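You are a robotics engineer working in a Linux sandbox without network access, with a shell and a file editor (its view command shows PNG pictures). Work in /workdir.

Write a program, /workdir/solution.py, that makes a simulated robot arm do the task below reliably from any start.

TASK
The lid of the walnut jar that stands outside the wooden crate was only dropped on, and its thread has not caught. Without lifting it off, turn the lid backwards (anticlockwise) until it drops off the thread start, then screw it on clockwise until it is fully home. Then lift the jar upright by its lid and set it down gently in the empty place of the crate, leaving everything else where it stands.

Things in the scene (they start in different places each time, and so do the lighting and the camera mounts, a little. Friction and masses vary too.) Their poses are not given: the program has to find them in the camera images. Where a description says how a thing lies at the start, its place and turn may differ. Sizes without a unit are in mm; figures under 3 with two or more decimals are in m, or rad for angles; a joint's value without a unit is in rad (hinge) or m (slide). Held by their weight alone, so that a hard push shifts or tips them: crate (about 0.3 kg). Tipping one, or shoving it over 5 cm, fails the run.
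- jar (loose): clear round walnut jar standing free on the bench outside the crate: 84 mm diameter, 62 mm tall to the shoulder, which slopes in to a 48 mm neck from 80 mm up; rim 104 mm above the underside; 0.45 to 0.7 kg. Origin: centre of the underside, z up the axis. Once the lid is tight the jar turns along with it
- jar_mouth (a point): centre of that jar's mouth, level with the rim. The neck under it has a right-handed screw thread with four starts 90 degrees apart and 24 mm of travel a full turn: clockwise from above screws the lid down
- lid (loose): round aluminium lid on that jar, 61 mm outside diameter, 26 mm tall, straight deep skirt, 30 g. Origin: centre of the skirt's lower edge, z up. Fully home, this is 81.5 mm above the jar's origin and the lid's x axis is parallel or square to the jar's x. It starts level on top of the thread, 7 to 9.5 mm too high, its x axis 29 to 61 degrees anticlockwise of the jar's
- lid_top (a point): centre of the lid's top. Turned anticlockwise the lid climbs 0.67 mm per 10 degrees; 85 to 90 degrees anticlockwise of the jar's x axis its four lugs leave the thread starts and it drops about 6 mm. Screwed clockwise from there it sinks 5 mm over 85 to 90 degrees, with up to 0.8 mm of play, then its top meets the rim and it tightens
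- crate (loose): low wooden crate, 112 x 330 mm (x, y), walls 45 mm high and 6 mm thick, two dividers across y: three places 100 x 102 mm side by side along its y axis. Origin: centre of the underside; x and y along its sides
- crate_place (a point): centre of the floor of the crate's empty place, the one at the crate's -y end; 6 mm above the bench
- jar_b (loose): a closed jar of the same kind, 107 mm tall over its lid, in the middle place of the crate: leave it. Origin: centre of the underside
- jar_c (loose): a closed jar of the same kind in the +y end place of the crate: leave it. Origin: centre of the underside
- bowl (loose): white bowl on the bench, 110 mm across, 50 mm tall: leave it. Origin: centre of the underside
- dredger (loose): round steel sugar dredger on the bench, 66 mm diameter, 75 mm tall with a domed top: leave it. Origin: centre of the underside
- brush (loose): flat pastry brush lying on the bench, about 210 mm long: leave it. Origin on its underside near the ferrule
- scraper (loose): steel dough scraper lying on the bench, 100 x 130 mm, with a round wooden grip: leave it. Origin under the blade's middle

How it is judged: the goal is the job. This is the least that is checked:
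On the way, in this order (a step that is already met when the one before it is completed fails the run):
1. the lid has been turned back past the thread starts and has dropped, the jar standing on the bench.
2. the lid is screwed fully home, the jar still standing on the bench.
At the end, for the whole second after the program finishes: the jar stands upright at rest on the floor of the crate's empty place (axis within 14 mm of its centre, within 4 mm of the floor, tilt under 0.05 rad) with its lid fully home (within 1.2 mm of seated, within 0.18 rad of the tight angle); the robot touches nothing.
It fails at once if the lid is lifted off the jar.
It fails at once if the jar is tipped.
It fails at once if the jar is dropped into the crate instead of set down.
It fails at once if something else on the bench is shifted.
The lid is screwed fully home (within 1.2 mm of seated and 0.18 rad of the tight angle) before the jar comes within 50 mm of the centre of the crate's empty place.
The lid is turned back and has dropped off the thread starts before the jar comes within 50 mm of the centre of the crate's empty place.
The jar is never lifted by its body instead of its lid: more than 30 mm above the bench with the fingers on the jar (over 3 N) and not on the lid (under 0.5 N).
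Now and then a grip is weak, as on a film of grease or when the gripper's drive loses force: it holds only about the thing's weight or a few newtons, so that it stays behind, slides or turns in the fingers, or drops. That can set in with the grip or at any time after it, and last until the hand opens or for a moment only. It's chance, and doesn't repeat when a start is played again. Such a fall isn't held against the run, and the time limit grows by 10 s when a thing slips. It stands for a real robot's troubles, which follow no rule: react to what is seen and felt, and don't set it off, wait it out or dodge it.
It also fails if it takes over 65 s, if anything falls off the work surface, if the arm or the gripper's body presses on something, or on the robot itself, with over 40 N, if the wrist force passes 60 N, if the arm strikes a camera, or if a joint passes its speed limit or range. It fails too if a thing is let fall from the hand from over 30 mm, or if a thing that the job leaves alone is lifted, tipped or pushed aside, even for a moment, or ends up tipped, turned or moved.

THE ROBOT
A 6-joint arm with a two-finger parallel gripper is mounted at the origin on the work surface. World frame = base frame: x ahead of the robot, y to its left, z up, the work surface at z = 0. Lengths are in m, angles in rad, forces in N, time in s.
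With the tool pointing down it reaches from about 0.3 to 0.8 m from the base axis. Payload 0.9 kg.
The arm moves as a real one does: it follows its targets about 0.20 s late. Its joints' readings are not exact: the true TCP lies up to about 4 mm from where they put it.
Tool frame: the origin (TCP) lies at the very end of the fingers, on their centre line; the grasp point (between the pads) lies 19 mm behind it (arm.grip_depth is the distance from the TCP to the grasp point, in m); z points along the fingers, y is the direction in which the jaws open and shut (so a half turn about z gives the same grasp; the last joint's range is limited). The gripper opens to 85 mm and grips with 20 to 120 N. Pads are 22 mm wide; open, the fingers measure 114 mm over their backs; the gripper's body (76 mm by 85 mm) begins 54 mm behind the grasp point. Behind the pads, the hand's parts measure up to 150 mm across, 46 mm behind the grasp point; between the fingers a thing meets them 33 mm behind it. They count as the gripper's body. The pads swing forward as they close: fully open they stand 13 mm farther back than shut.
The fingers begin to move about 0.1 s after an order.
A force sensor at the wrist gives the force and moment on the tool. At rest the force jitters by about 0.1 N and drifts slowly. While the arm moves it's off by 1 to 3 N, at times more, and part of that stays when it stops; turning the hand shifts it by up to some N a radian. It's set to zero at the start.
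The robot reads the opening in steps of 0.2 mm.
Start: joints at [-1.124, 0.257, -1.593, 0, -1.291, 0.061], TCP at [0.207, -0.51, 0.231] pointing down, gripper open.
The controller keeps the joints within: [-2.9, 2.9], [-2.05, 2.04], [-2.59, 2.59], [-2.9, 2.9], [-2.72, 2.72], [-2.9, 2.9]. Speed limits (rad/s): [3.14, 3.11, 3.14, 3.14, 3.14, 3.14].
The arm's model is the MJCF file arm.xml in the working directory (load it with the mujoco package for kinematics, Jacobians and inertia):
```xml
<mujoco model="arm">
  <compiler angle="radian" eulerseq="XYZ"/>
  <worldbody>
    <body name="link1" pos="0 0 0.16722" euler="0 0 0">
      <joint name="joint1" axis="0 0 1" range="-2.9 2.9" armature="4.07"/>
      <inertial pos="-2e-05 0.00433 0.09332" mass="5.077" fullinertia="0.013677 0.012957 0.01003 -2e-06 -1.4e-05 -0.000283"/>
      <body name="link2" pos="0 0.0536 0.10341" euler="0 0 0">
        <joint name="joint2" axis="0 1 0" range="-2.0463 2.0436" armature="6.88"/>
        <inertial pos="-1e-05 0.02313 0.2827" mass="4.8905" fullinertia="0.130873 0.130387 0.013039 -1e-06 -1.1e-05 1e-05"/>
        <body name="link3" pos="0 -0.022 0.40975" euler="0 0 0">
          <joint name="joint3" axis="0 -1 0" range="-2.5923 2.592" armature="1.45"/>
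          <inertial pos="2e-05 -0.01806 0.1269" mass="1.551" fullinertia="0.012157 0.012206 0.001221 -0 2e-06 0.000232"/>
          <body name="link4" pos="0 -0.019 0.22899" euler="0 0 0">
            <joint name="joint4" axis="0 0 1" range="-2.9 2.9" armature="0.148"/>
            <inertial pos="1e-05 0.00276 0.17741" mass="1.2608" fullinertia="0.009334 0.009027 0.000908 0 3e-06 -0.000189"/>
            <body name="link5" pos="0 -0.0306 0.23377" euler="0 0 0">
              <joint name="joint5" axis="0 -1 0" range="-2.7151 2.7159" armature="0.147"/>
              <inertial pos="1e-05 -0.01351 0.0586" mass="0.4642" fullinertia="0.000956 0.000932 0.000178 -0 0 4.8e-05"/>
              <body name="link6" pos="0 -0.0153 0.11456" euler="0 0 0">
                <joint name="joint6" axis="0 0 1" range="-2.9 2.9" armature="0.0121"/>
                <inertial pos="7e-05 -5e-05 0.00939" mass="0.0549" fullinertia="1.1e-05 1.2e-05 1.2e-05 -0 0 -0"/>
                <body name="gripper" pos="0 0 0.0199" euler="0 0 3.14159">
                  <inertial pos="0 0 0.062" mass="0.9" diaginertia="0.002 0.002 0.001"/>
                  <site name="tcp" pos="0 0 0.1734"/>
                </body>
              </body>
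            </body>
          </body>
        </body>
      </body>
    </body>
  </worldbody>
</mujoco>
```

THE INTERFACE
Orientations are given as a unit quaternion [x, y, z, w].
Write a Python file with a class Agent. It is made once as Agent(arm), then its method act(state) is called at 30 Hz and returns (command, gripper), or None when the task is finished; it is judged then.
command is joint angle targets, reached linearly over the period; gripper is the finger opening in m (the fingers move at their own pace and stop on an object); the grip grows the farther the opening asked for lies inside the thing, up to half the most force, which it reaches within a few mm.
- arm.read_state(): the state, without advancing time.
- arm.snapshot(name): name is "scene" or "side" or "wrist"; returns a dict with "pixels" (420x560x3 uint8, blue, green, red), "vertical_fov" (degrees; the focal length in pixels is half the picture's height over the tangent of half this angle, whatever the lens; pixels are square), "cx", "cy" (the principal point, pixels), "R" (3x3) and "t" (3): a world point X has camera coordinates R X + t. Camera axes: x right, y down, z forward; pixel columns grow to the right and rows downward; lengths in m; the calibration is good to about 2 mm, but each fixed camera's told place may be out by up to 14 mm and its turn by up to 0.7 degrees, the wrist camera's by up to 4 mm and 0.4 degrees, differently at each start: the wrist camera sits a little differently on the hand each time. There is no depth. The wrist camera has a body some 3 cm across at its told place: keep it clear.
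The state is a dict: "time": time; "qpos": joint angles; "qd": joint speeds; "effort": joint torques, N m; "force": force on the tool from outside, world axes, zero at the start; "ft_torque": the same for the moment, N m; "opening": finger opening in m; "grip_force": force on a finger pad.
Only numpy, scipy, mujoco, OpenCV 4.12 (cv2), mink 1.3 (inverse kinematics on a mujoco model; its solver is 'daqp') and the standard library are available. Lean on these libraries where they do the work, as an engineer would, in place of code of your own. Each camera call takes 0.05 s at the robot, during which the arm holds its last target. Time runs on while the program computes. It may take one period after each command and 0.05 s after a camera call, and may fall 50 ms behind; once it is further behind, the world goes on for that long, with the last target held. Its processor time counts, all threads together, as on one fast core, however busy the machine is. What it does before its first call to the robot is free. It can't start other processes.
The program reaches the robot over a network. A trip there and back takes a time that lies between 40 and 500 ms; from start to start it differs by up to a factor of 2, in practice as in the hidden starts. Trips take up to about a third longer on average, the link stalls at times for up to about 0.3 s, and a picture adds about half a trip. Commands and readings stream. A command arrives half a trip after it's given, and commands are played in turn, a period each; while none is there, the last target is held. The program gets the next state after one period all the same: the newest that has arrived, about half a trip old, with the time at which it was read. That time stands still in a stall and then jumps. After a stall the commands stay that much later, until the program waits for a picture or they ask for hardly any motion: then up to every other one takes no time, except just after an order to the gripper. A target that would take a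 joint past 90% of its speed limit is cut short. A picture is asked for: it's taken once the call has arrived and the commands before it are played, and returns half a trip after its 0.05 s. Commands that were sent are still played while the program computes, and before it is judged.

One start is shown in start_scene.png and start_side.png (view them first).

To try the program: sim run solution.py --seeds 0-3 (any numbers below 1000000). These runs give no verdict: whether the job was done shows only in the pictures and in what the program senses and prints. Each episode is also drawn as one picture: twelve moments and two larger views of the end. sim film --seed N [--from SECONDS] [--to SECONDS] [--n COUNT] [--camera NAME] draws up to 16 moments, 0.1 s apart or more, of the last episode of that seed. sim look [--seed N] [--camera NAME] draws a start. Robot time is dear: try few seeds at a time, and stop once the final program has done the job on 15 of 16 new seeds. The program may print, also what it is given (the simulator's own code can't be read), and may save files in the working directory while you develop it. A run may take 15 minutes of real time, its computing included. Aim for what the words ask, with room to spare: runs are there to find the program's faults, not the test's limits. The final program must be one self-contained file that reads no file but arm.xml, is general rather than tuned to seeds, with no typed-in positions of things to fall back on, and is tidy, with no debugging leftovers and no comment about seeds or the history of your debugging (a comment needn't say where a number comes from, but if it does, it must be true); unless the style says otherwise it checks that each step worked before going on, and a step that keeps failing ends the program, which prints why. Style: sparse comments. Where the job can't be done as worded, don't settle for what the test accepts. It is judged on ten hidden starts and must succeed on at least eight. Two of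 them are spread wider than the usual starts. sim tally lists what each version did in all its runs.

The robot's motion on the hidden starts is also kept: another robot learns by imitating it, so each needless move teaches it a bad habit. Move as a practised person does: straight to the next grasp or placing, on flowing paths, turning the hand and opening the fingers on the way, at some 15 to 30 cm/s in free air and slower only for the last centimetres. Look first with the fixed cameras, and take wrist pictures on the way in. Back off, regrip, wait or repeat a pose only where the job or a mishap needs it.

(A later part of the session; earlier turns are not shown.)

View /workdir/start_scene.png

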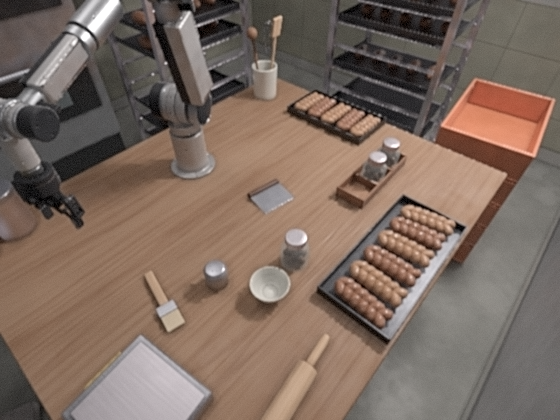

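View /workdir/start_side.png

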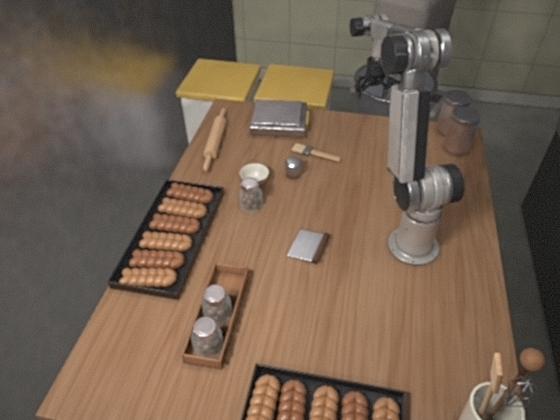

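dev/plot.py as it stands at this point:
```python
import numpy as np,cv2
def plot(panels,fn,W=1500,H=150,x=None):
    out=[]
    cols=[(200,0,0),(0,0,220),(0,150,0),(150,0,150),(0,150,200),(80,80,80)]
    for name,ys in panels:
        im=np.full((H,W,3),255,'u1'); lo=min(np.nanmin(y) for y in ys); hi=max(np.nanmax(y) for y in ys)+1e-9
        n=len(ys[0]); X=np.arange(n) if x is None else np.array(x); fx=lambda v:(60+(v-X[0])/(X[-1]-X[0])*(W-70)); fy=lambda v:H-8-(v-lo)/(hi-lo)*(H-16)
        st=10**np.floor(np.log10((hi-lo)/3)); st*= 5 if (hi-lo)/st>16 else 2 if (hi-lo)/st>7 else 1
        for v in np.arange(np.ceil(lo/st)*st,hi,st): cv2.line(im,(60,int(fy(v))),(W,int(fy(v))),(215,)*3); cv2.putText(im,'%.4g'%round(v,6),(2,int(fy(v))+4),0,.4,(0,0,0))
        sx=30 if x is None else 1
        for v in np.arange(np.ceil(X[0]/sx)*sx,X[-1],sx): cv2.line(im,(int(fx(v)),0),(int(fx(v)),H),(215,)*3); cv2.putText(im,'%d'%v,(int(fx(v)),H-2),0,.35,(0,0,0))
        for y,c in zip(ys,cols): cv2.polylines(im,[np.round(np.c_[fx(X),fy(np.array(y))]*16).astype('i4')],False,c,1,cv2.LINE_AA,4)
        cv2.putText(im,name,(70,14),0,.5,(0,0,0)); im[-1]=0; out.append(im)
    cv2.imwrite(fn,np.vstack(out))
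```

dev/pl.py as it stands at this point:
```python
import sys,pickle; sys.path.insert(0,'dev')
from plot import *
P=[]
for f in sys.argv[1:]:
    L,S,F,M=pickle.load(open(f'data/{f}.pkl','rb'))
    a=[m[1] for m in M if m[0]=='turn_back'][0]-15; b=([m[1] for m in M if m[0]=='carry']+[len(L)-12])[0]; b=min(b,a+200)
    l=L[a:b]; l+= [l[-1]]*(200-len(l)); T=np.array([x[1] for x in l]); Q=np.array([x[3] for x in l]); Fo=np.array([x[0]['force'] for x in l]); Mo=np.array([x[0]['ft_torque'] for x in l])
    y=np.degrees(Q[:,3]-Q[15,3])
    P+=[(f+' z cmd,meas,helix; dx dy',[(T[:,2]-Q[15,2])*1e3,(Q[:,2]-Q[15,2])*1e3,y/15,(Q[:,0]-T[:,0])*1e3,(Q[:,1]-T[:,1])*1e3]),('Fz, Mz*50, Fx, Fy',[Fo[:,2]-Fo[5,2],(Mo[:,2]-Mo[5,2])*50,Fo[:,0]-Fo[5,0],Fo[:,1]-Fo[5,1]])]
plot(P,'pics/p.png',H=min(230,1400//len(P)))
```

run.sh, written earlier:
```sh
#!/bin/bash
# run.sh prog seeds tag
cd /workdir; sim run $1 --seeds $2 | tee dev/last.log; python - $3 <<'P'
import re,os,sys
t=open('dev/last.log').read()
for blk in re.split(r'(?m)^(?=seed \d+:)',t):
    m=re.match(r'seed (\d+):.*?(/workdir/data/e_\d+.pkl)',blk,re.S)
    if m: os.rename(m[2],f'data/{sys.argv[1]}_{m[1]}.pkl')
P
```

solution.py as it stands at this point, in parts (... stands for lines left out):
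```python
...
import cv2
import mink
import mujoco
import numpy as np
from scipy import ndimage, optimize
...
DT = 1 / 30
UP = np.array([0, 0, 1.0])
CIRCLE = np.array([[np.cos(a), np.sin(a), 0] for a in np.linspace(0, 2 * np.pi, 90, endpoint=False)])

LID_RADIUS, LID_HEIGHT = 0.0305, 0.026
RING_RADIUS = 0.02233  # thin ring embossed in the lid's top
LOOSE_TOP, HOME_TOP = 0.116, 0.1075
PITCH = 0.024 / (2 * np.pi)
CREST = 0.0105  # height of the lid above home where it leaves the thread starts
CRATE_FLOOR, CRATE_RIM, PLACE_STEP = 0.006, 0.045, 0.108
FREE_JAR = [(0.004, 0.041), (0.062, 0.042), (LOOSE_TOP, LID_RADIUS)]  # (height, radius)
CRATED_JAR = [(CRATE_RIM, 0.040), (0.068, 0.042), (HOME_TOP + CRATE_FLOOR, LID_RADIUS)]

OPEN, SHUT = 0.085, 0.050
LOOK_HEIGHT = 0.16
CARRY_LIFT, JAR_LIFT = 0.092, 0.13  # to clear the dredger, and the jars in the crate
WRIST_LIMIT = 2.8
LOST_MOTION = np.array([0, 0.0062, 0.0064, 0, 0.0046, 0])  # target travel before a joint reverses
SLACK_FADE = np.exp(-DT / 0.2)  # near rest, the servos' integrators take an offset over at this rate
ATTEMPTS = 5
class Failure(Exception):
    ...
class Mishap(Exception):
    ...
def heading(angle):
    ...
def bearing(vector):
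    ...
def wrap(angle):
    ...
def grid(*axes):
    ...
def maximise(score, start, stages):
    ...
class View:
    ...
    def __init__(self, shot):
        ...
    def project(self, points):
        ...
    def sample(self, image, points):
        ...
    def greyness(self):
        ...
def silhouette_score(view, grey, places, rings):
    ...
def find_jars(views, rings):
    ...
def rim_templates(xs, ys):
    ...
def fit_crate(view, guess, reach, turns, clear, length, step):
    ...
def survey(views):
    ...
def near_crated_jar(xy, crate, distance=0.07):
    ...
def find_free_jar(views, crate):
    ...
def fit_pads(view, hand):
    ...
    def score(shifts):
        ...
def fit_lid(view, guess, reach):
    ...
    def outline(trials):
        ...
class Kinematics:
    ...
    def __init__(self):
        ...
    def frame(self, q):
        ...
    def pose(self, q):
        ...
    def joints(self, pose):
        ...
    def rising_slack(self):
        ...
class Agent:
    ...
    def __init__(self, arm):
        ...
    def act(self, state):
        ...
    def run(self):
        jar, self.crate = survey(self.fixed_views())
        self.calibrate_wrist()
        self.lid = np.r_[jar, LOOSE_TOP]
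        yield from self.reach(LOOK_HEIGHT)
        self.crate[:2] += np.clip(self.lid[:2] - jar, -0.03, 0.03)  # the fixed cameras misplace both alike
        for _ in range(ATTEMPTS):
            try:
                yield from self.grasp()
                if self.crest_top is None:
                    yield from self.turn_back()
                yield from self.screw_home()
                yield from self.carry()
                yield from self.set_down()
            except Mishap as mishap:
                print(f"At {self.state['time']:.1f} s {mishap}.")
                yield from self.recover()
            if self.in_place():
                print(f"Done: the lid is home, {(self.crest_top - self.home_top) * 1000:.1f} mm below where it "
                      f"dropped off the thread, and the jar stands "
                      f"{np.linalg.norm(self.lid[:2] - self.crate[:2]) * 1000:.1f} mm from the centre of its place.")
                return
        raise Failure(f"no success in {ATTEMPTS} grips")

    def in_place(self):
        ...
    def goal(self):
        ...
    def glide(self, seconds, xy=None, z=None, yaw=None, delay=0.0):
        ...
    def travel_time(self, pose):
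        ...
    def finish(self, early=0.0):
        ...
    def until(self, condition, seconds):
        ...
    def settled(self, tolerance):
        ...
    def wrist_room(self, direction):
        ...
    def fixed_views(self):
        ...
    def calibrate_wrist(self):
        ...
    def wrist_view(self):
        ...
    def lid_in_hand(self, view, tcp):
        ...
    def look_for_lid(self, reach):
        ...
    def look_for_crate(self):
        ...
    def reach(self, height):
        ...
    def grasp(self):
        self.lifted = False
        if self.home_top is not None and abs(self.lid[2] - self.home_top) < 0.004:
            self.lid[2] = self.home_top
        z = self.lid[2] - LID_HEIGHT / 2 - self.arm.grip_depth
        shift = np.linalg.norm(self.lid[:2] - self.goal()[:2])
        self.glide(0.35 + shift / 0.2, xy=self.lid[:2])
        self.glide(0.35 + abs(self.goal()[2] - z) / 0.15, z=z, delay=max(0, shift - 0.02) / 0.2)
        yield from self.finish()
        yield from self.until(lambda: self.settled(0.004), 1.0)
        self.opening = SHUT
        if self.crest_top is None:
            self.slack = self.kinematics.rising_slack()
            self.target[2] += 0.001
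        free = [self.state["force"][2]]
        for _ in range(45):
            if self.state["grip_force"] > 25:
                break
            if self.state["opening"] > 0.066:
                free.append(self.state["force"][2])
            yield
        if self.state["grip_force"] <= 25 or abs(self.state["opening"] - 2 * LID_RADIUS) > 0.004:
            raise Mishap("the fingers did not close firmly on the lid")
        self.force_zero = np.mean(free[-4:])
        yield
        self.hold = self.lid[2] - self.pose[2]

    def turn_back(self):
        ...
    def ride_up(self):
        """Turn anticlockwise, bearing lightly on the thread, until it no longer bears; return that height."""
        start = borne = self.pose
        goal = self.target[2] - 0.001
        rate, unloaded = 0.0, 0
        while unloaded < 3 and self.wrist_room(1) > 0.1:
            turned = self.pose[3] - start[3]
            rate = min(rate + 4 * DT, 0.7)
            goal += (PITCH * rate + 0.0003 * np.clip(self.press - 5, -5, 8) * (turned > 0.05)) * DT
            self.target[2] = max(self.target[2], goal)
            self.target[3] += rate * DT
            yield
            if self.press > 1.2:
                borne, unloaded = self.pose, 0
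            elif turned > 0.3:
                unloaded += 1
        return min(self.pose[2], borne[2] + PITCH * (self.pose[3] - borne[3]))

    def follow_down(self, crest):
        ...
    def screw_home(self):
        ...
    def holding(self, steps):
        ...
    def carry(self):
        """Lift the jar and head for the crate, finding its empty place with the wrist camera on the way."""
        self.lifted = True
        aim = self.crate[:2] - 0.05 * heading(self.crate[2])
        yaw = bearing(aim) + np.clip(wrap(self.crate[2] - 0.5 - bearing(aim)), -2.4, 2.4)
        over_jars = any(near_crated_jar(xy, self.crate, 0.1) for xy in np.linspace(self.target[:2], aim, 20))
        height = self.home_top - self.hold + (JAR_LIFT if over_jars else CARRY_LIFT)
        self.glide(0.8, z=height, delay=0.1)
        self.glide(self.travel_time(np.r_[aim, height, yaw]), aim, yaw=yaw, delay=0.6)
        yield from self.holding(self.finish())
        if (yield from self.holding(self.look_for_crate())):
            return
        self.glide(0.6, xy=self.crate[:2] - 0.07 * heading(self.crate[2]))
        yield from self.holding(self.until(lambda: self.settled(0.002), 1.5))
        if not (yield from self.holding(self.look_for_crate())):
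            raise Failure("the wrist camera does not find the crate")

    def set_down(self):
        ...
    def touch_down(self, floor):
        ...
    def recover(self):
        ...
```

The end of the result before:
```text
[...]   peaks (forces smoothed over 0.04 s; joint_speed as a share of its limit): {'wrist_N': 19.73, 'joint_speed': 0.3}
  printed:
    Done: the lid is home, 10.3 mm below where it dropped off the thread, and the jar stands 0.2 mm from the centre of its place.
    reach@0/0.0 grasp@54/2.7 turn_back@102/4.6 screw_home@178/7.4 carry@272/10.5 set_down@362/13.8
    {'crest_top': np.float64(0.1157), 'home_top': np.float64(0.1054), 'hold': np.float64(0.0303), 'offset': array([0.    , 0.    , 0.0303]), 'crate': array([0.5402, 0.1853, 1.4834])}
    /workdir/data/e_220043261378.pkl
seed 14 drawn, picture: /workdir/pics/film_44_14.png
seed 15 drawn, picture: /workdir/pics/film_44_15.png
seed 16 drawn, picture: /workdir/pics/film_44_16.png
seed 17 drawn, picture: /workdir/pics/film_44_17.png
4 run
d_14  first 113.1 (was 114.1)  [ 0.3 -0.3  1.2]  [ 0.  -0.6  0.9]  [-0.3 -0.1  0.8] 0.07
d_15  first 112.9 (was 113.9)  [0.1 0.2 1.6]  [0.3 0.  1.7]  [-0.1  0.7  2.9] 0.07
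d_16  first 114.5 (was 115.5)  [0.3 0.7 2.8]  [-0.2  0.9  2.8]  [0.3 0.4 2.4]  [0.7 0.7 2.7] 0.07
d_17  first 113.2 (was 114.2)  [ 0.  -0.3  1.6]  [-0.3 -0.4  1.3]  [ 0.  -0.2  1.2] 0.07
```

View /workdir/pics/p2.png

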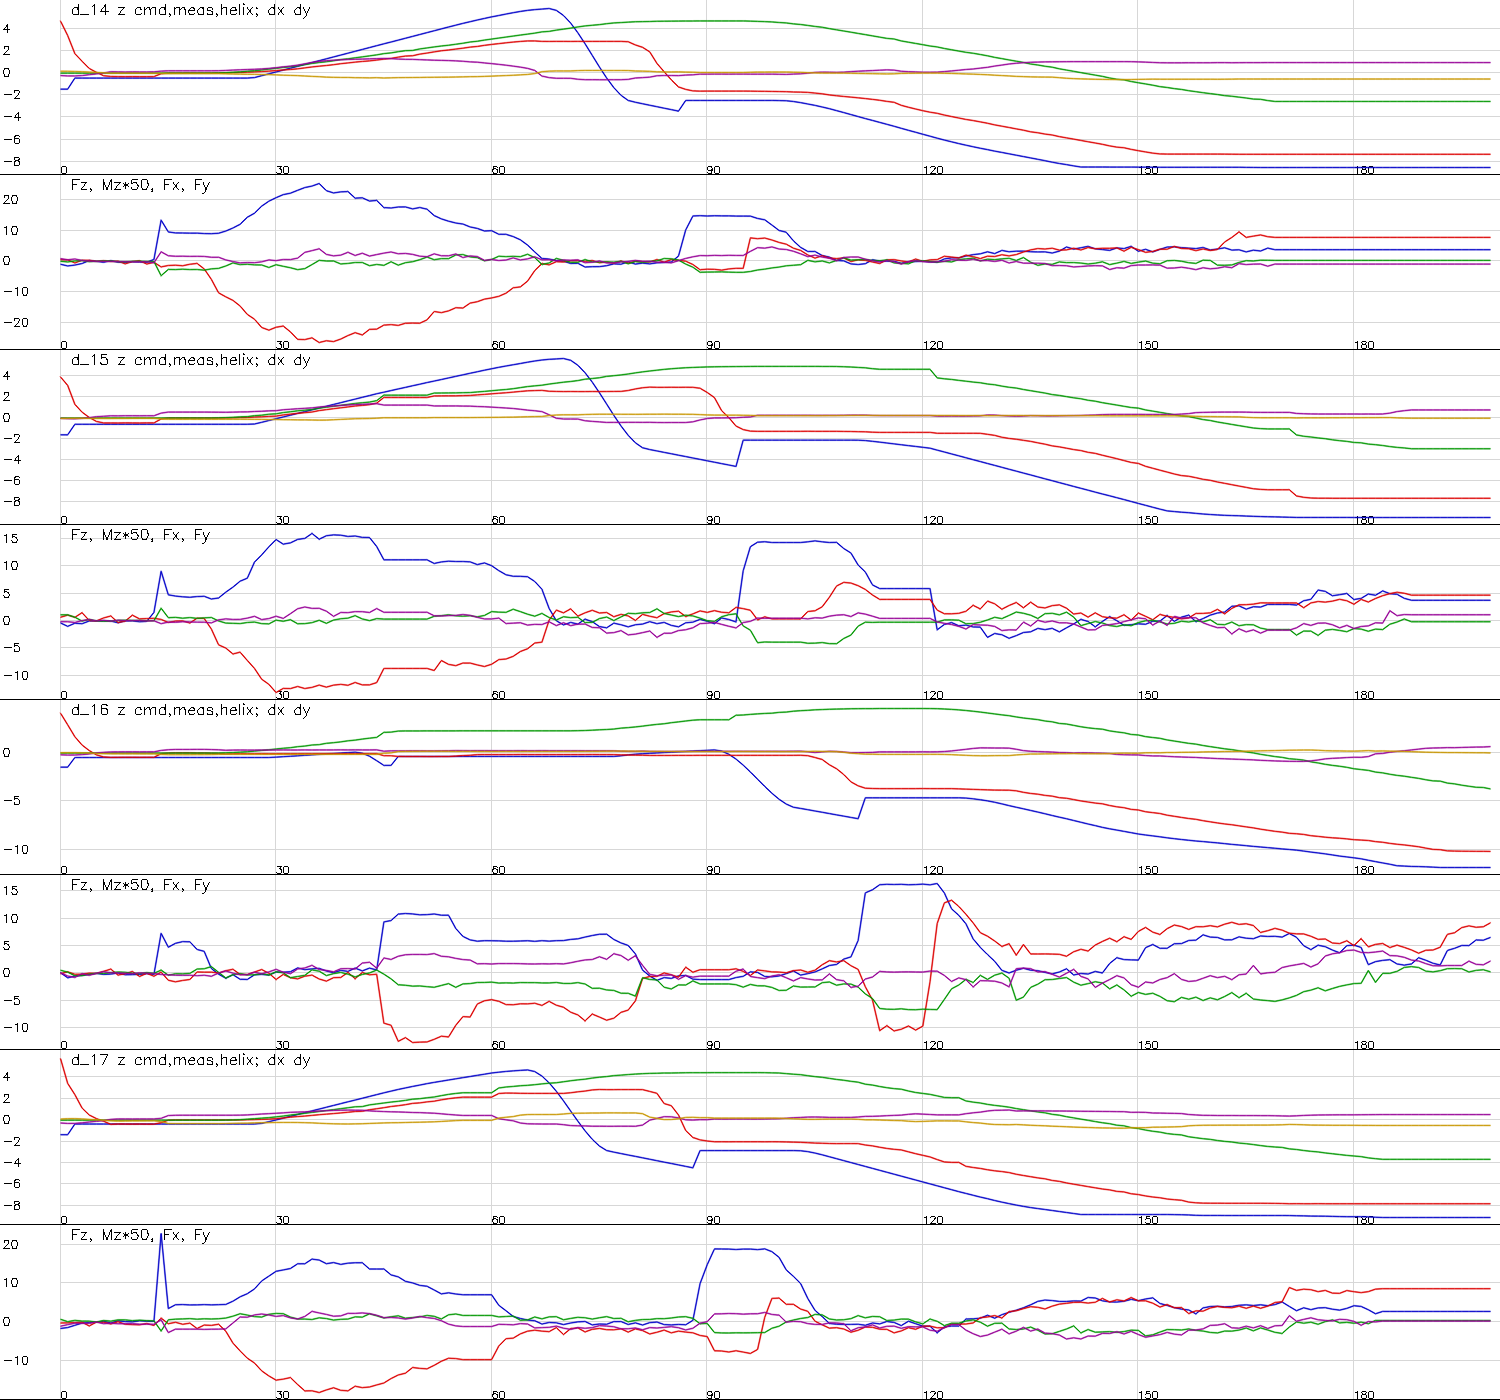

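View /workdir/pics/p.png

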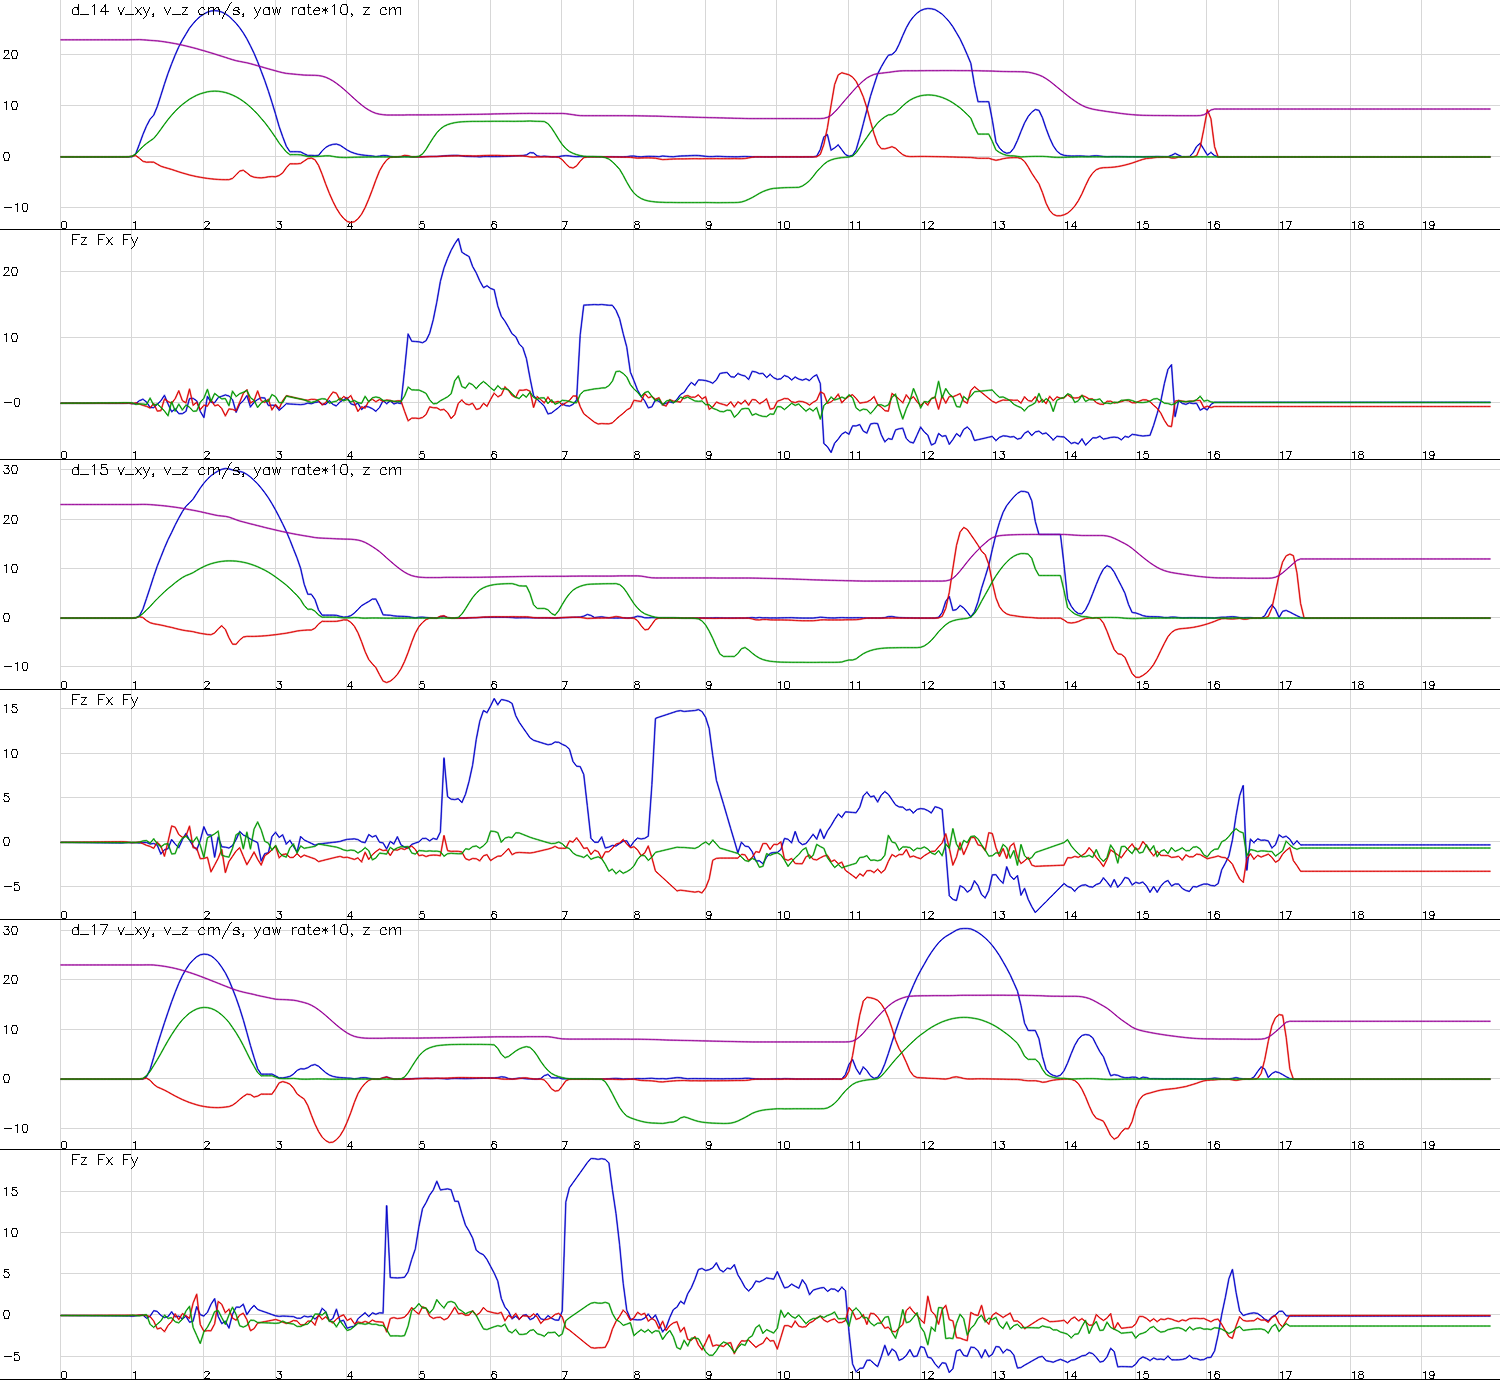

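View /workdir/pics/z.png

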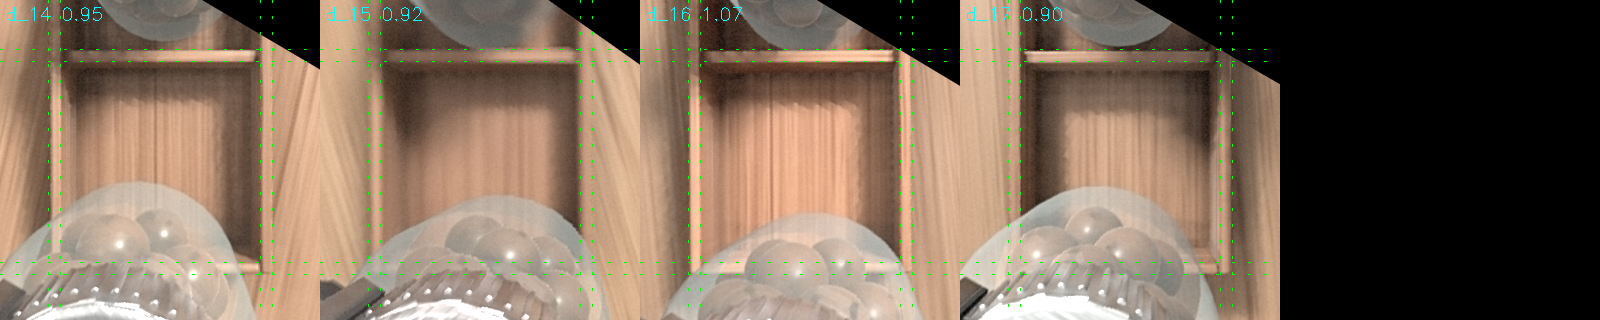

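```bash
cd /workdir; cat > dev/t10.py <<'E'
import sys,pickle; sys.path[:0]=['.','dev']
from solution import *; from plot import *
from scipy import signal
P=[]
for f in sys.argv[1:]:
    L,S,F,M=pickle.load(open(f'data/{f}.pkl','rb')); k=Kinematics(); k.target.update(L[0][0]['qpos'])
    C=np.array([k.joints(x[1])+x[5] for x in L]); Q=np.array([x[0]['qpos'] for x in L]); E=np.array([x[0]['effort'] for x in L]); G=[]
    for q in Q: k.actual.update(q); mujoco.mj_forward(k.actual.model,k.actual.data); G.append(k.actual.data.qfrc_bias.copy())
    E-=G; a=[m[1] for m in M if m[0]=='turn_back'][0]-20; b=a+125
    P+=[(f+' q2 cmd, meas',[(C[a:b,1]-C[a+5,1])*1e3,(Q[a:b,1]-C[a+5,1])*1e3]),('eff2, eff3, eff5*5, Fz/2',[E[a:b,1],E[a:b,2],E[a:b,4]*5,np.array([x[4] for x in L[a:b]])/2])]
plot(P,'pics/p.png',H=220)
E
python dev/t10.py d_14 d_17 c_15
```

View /workdir/pics/p.png

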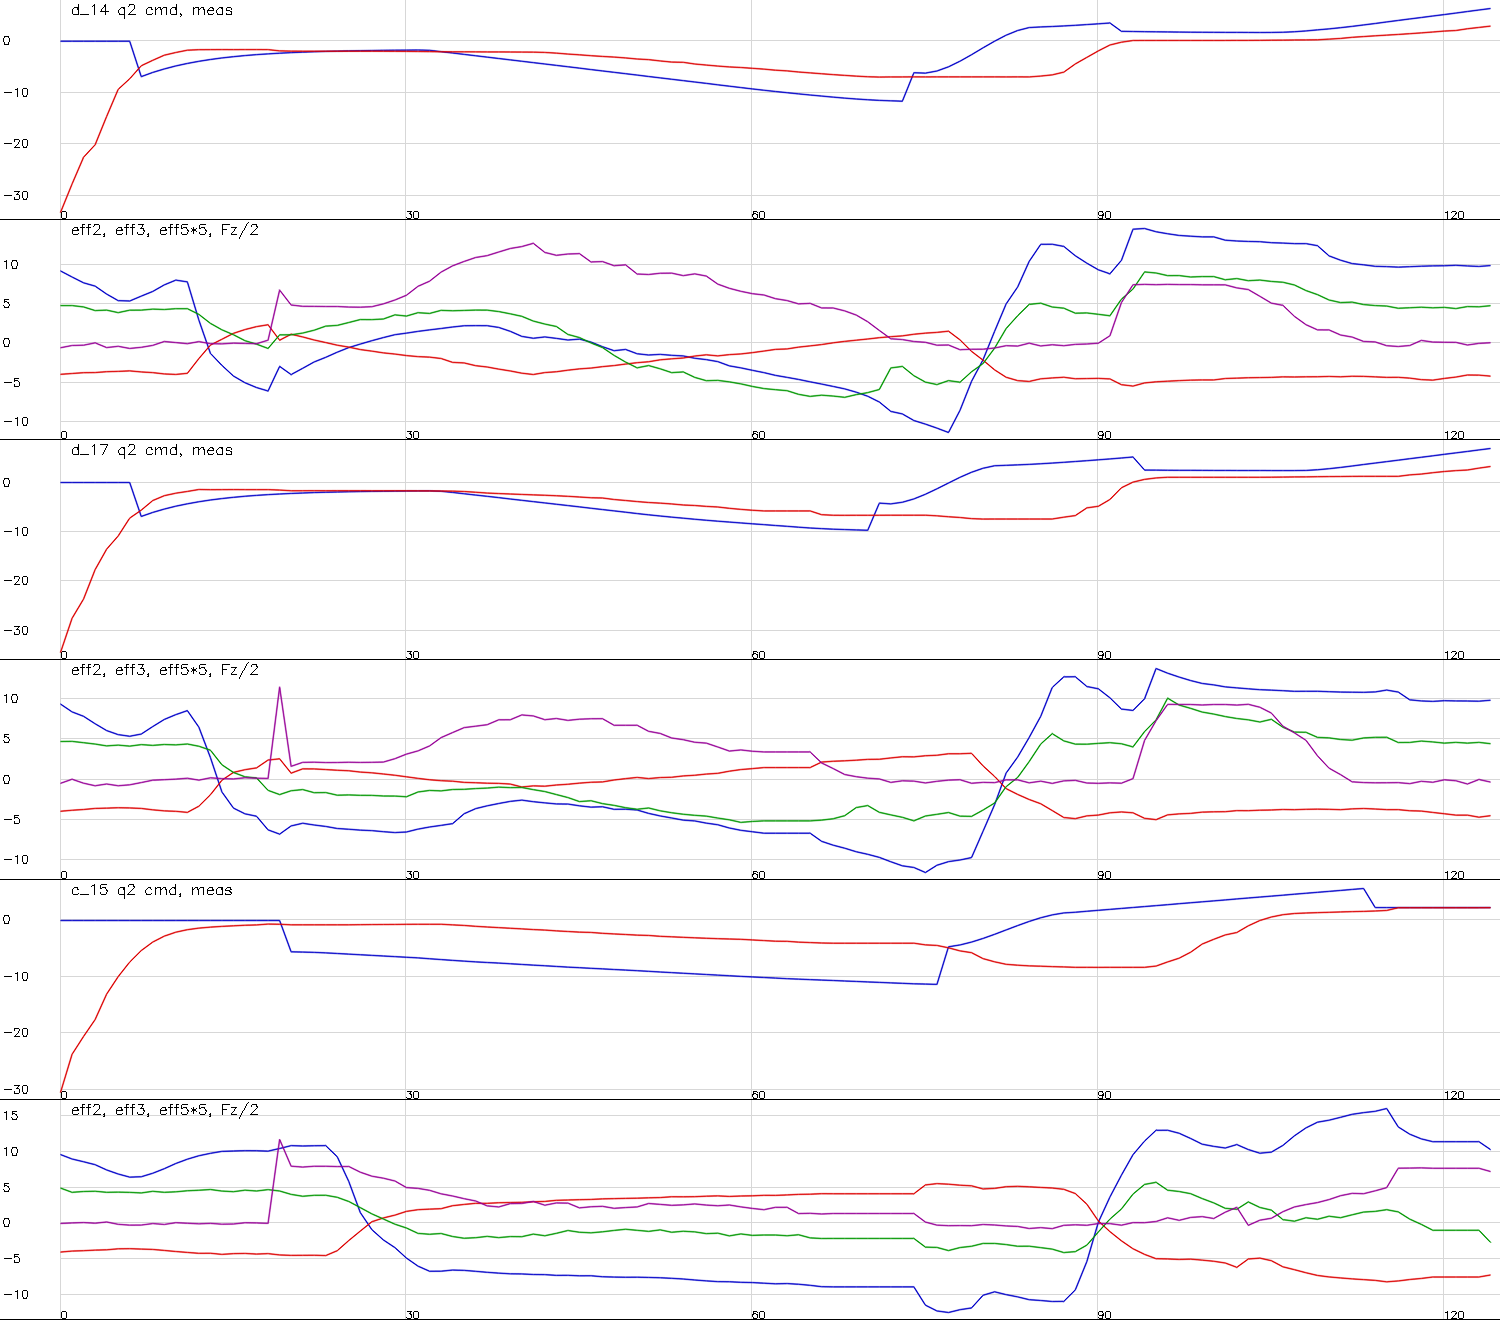

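```bash
cd /workdir; python - <<'E'
s=open('solution.py').read()
def rep(a,b):
    global s
    assert s.count(a)==1,a
    s=s.replace(a,b)
rep("""        self.opening = SHUT
        if self.crest_top is None:
            self.slack = self.kinematics.rising_slack()
            self.target[2] += 0.001
""","""        if self.crest_top is None:
            self.slack = self.kinematics.rising_slack()
            self.glide(0.13, z=z + 0.002)
            yield from self.finish()
        self.opening = SHUT
""")
rep("z = self.lid[2] - LID_HEIGHT / 2 - self.arm.grip_depth","z = self.lid[2] - LID_HEIGHT / 2 - self.arm.grip_depth - 0.001")
rep("        goal = self.target[2] - 0.001\n","")
rep("""            goal += (PITCH * rate + 0.0003 * np.clip(self.press - 5, -5, 8) * (turned > 0.05)) * DT
            self.target[2] = max(self.target[2], goal)
            self.target[3] += rate * DT
""","""            relief = 0.0003 * np.clip(self.press - 6, -6, 5)
            self.target[2:] += np.array([max(PITCH * rate + relief, 0), rate]) * DT
""")
rep("aim = self.crate[:2] - 0.05 *","aim = self.crate[:2] - 0.03 *")
rep("yield from self.holding(self.finish())","yield from self.holding(self.finish(early=0.25))")
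rep("CREST = 0.0105","CREST = 0.0103")
open('solution.py','w').write(s)
E
dev/run.sh dev/stall.py 17-20 f;  python dev/pl.py f_17 f_18 f_19 f_20
```

View /workdir/pics/p.png

```text
seed 17: ran (23.82 s, 0.22 s of it while the program computed)
  peaks (forces smoothed over 0.04 s; joint_speed as a share of its limit): {'wrist_N': 17.93, 'joint_speed': 0.33}
  printed:
    At 7.3 s the fingers slid down the lid.
    Done: the lid is home, 10.7 mm below where it dropped off the thread, and the jar stands 1.7 mm from the centre of its place.
    reach@0/0.0 grasp@54/2.5 turn_back@107/4.5 recover@190/7.3 reach@201/7.7 grasp@235/8.8 turn_back@272/10.3 screw_home@322/12.2 carry@430/15.8 set_down@518/19.0
    {'crest_top': np.float64(0.1163), 'home_top': np.float64(0.1056), 'hold': np.float64(0.0307), 'offset': array([0.    , 0.    , 0.0307]), 'crate': array([0.5402, 0.1843, 1.4834])}
    /workdir/data/e_220249362808.pkl
seed 18: ran (18.23 s, 0.37 s of it while the program computed)
  peaks (forces smoothed over 0.04 s; joint_speed as a share of its limit): {'wrist_N': 14.41, 'joint_speed': 0.33}
  printed:
    Done: the lid is home, 10.4 mm below where it dropped off the thread, and the jar stands 0.9 mm from the centre of its place.
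    reach@0/0.0 grasp@90/3.9 turn_back@140/5.9 screw_home@204/8.3 carry@296/11.3 set_down@348/13.3
    {'crest_top': np.float64(0.1158), 'home_top': np.float64(0.1054), 'hold': np.float64(0.0307), 'offset': array([0.    , 0.    , 0.0307]), 'crate': array([0.4598, 0.139 , 1.3258])}
    /workdir/data/e_220187236451.pkl
seed 19: ran (18.78 s, 0.36 s of it while the program computed)
  peaks (forces smoothed over 0.04 s; joint_speed as a share of its limit): {'wrist_N': 13.89, 'joint_speed': 0.28}
  printed:
    Done: the lid is home, 10.4 mm below where it dropped off the thread, and the jar stands 0.7 mm from the centre of its place.
    reach@0/0.0 grasp@83/3.8 turn_back@135/5.9 screw_home@199/8.2 carry@293/11.4 set_down@353/13.7
    {'crest_top': np.float64(0.1152), 'home_top': np.float64(0.1048), 'hold': np.float64(0.0306), 'offset': array([0.    , 0.    , 0.0306]), 'crate': array([0.417 , 0.2263, 1.2947])}
    /workdir/data/e_220191233768.pkl
seed 20: ran (28.87 s, 0.65 s of it while the program computed)
  peaks (forces smoothed over 0.04 s; joint_speed as a share of its limit): {'wrist_N': 13.35, 'joint_speed': 0.33}
  printed:
    stall
    At 8.7 s the fingers slid down the lid.
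    Done: the lid is home, 10.3 mm below where it dropped off the thread, and the jar stands 1.6 mm from the centre of its place.
    reach@0/0.0 grasp@77/3.6 turn_back@129/5.7 recover@213/8.7 reach@222/9.0 grasp@288/11.4 turn_back@347/13.6 screw_home@454/17.4 carry@557/20.8 set_down@642/24.1
    {'crest_top': np.float64(0.1152), 'home_top': np.float64(0.1049), 'hold': np.float64(0.031), 'offset': array([0.   , 0.   , 0.031]), 'crate': array([0.5048, 0.1982, 1.5858])}
    /workdir/data/e_220233061762.pkl
seed 17 drawn, picture: /workdir/pics/film_48_17.png
seed 18 drawn, picture: /workdir/pics/film_48_18.png
seed 19 drawn, picture: /workdir/pics/film_48_19.png
seed 20 drawn, picture: /workdir/pics/film_48_20.png
4 run
```

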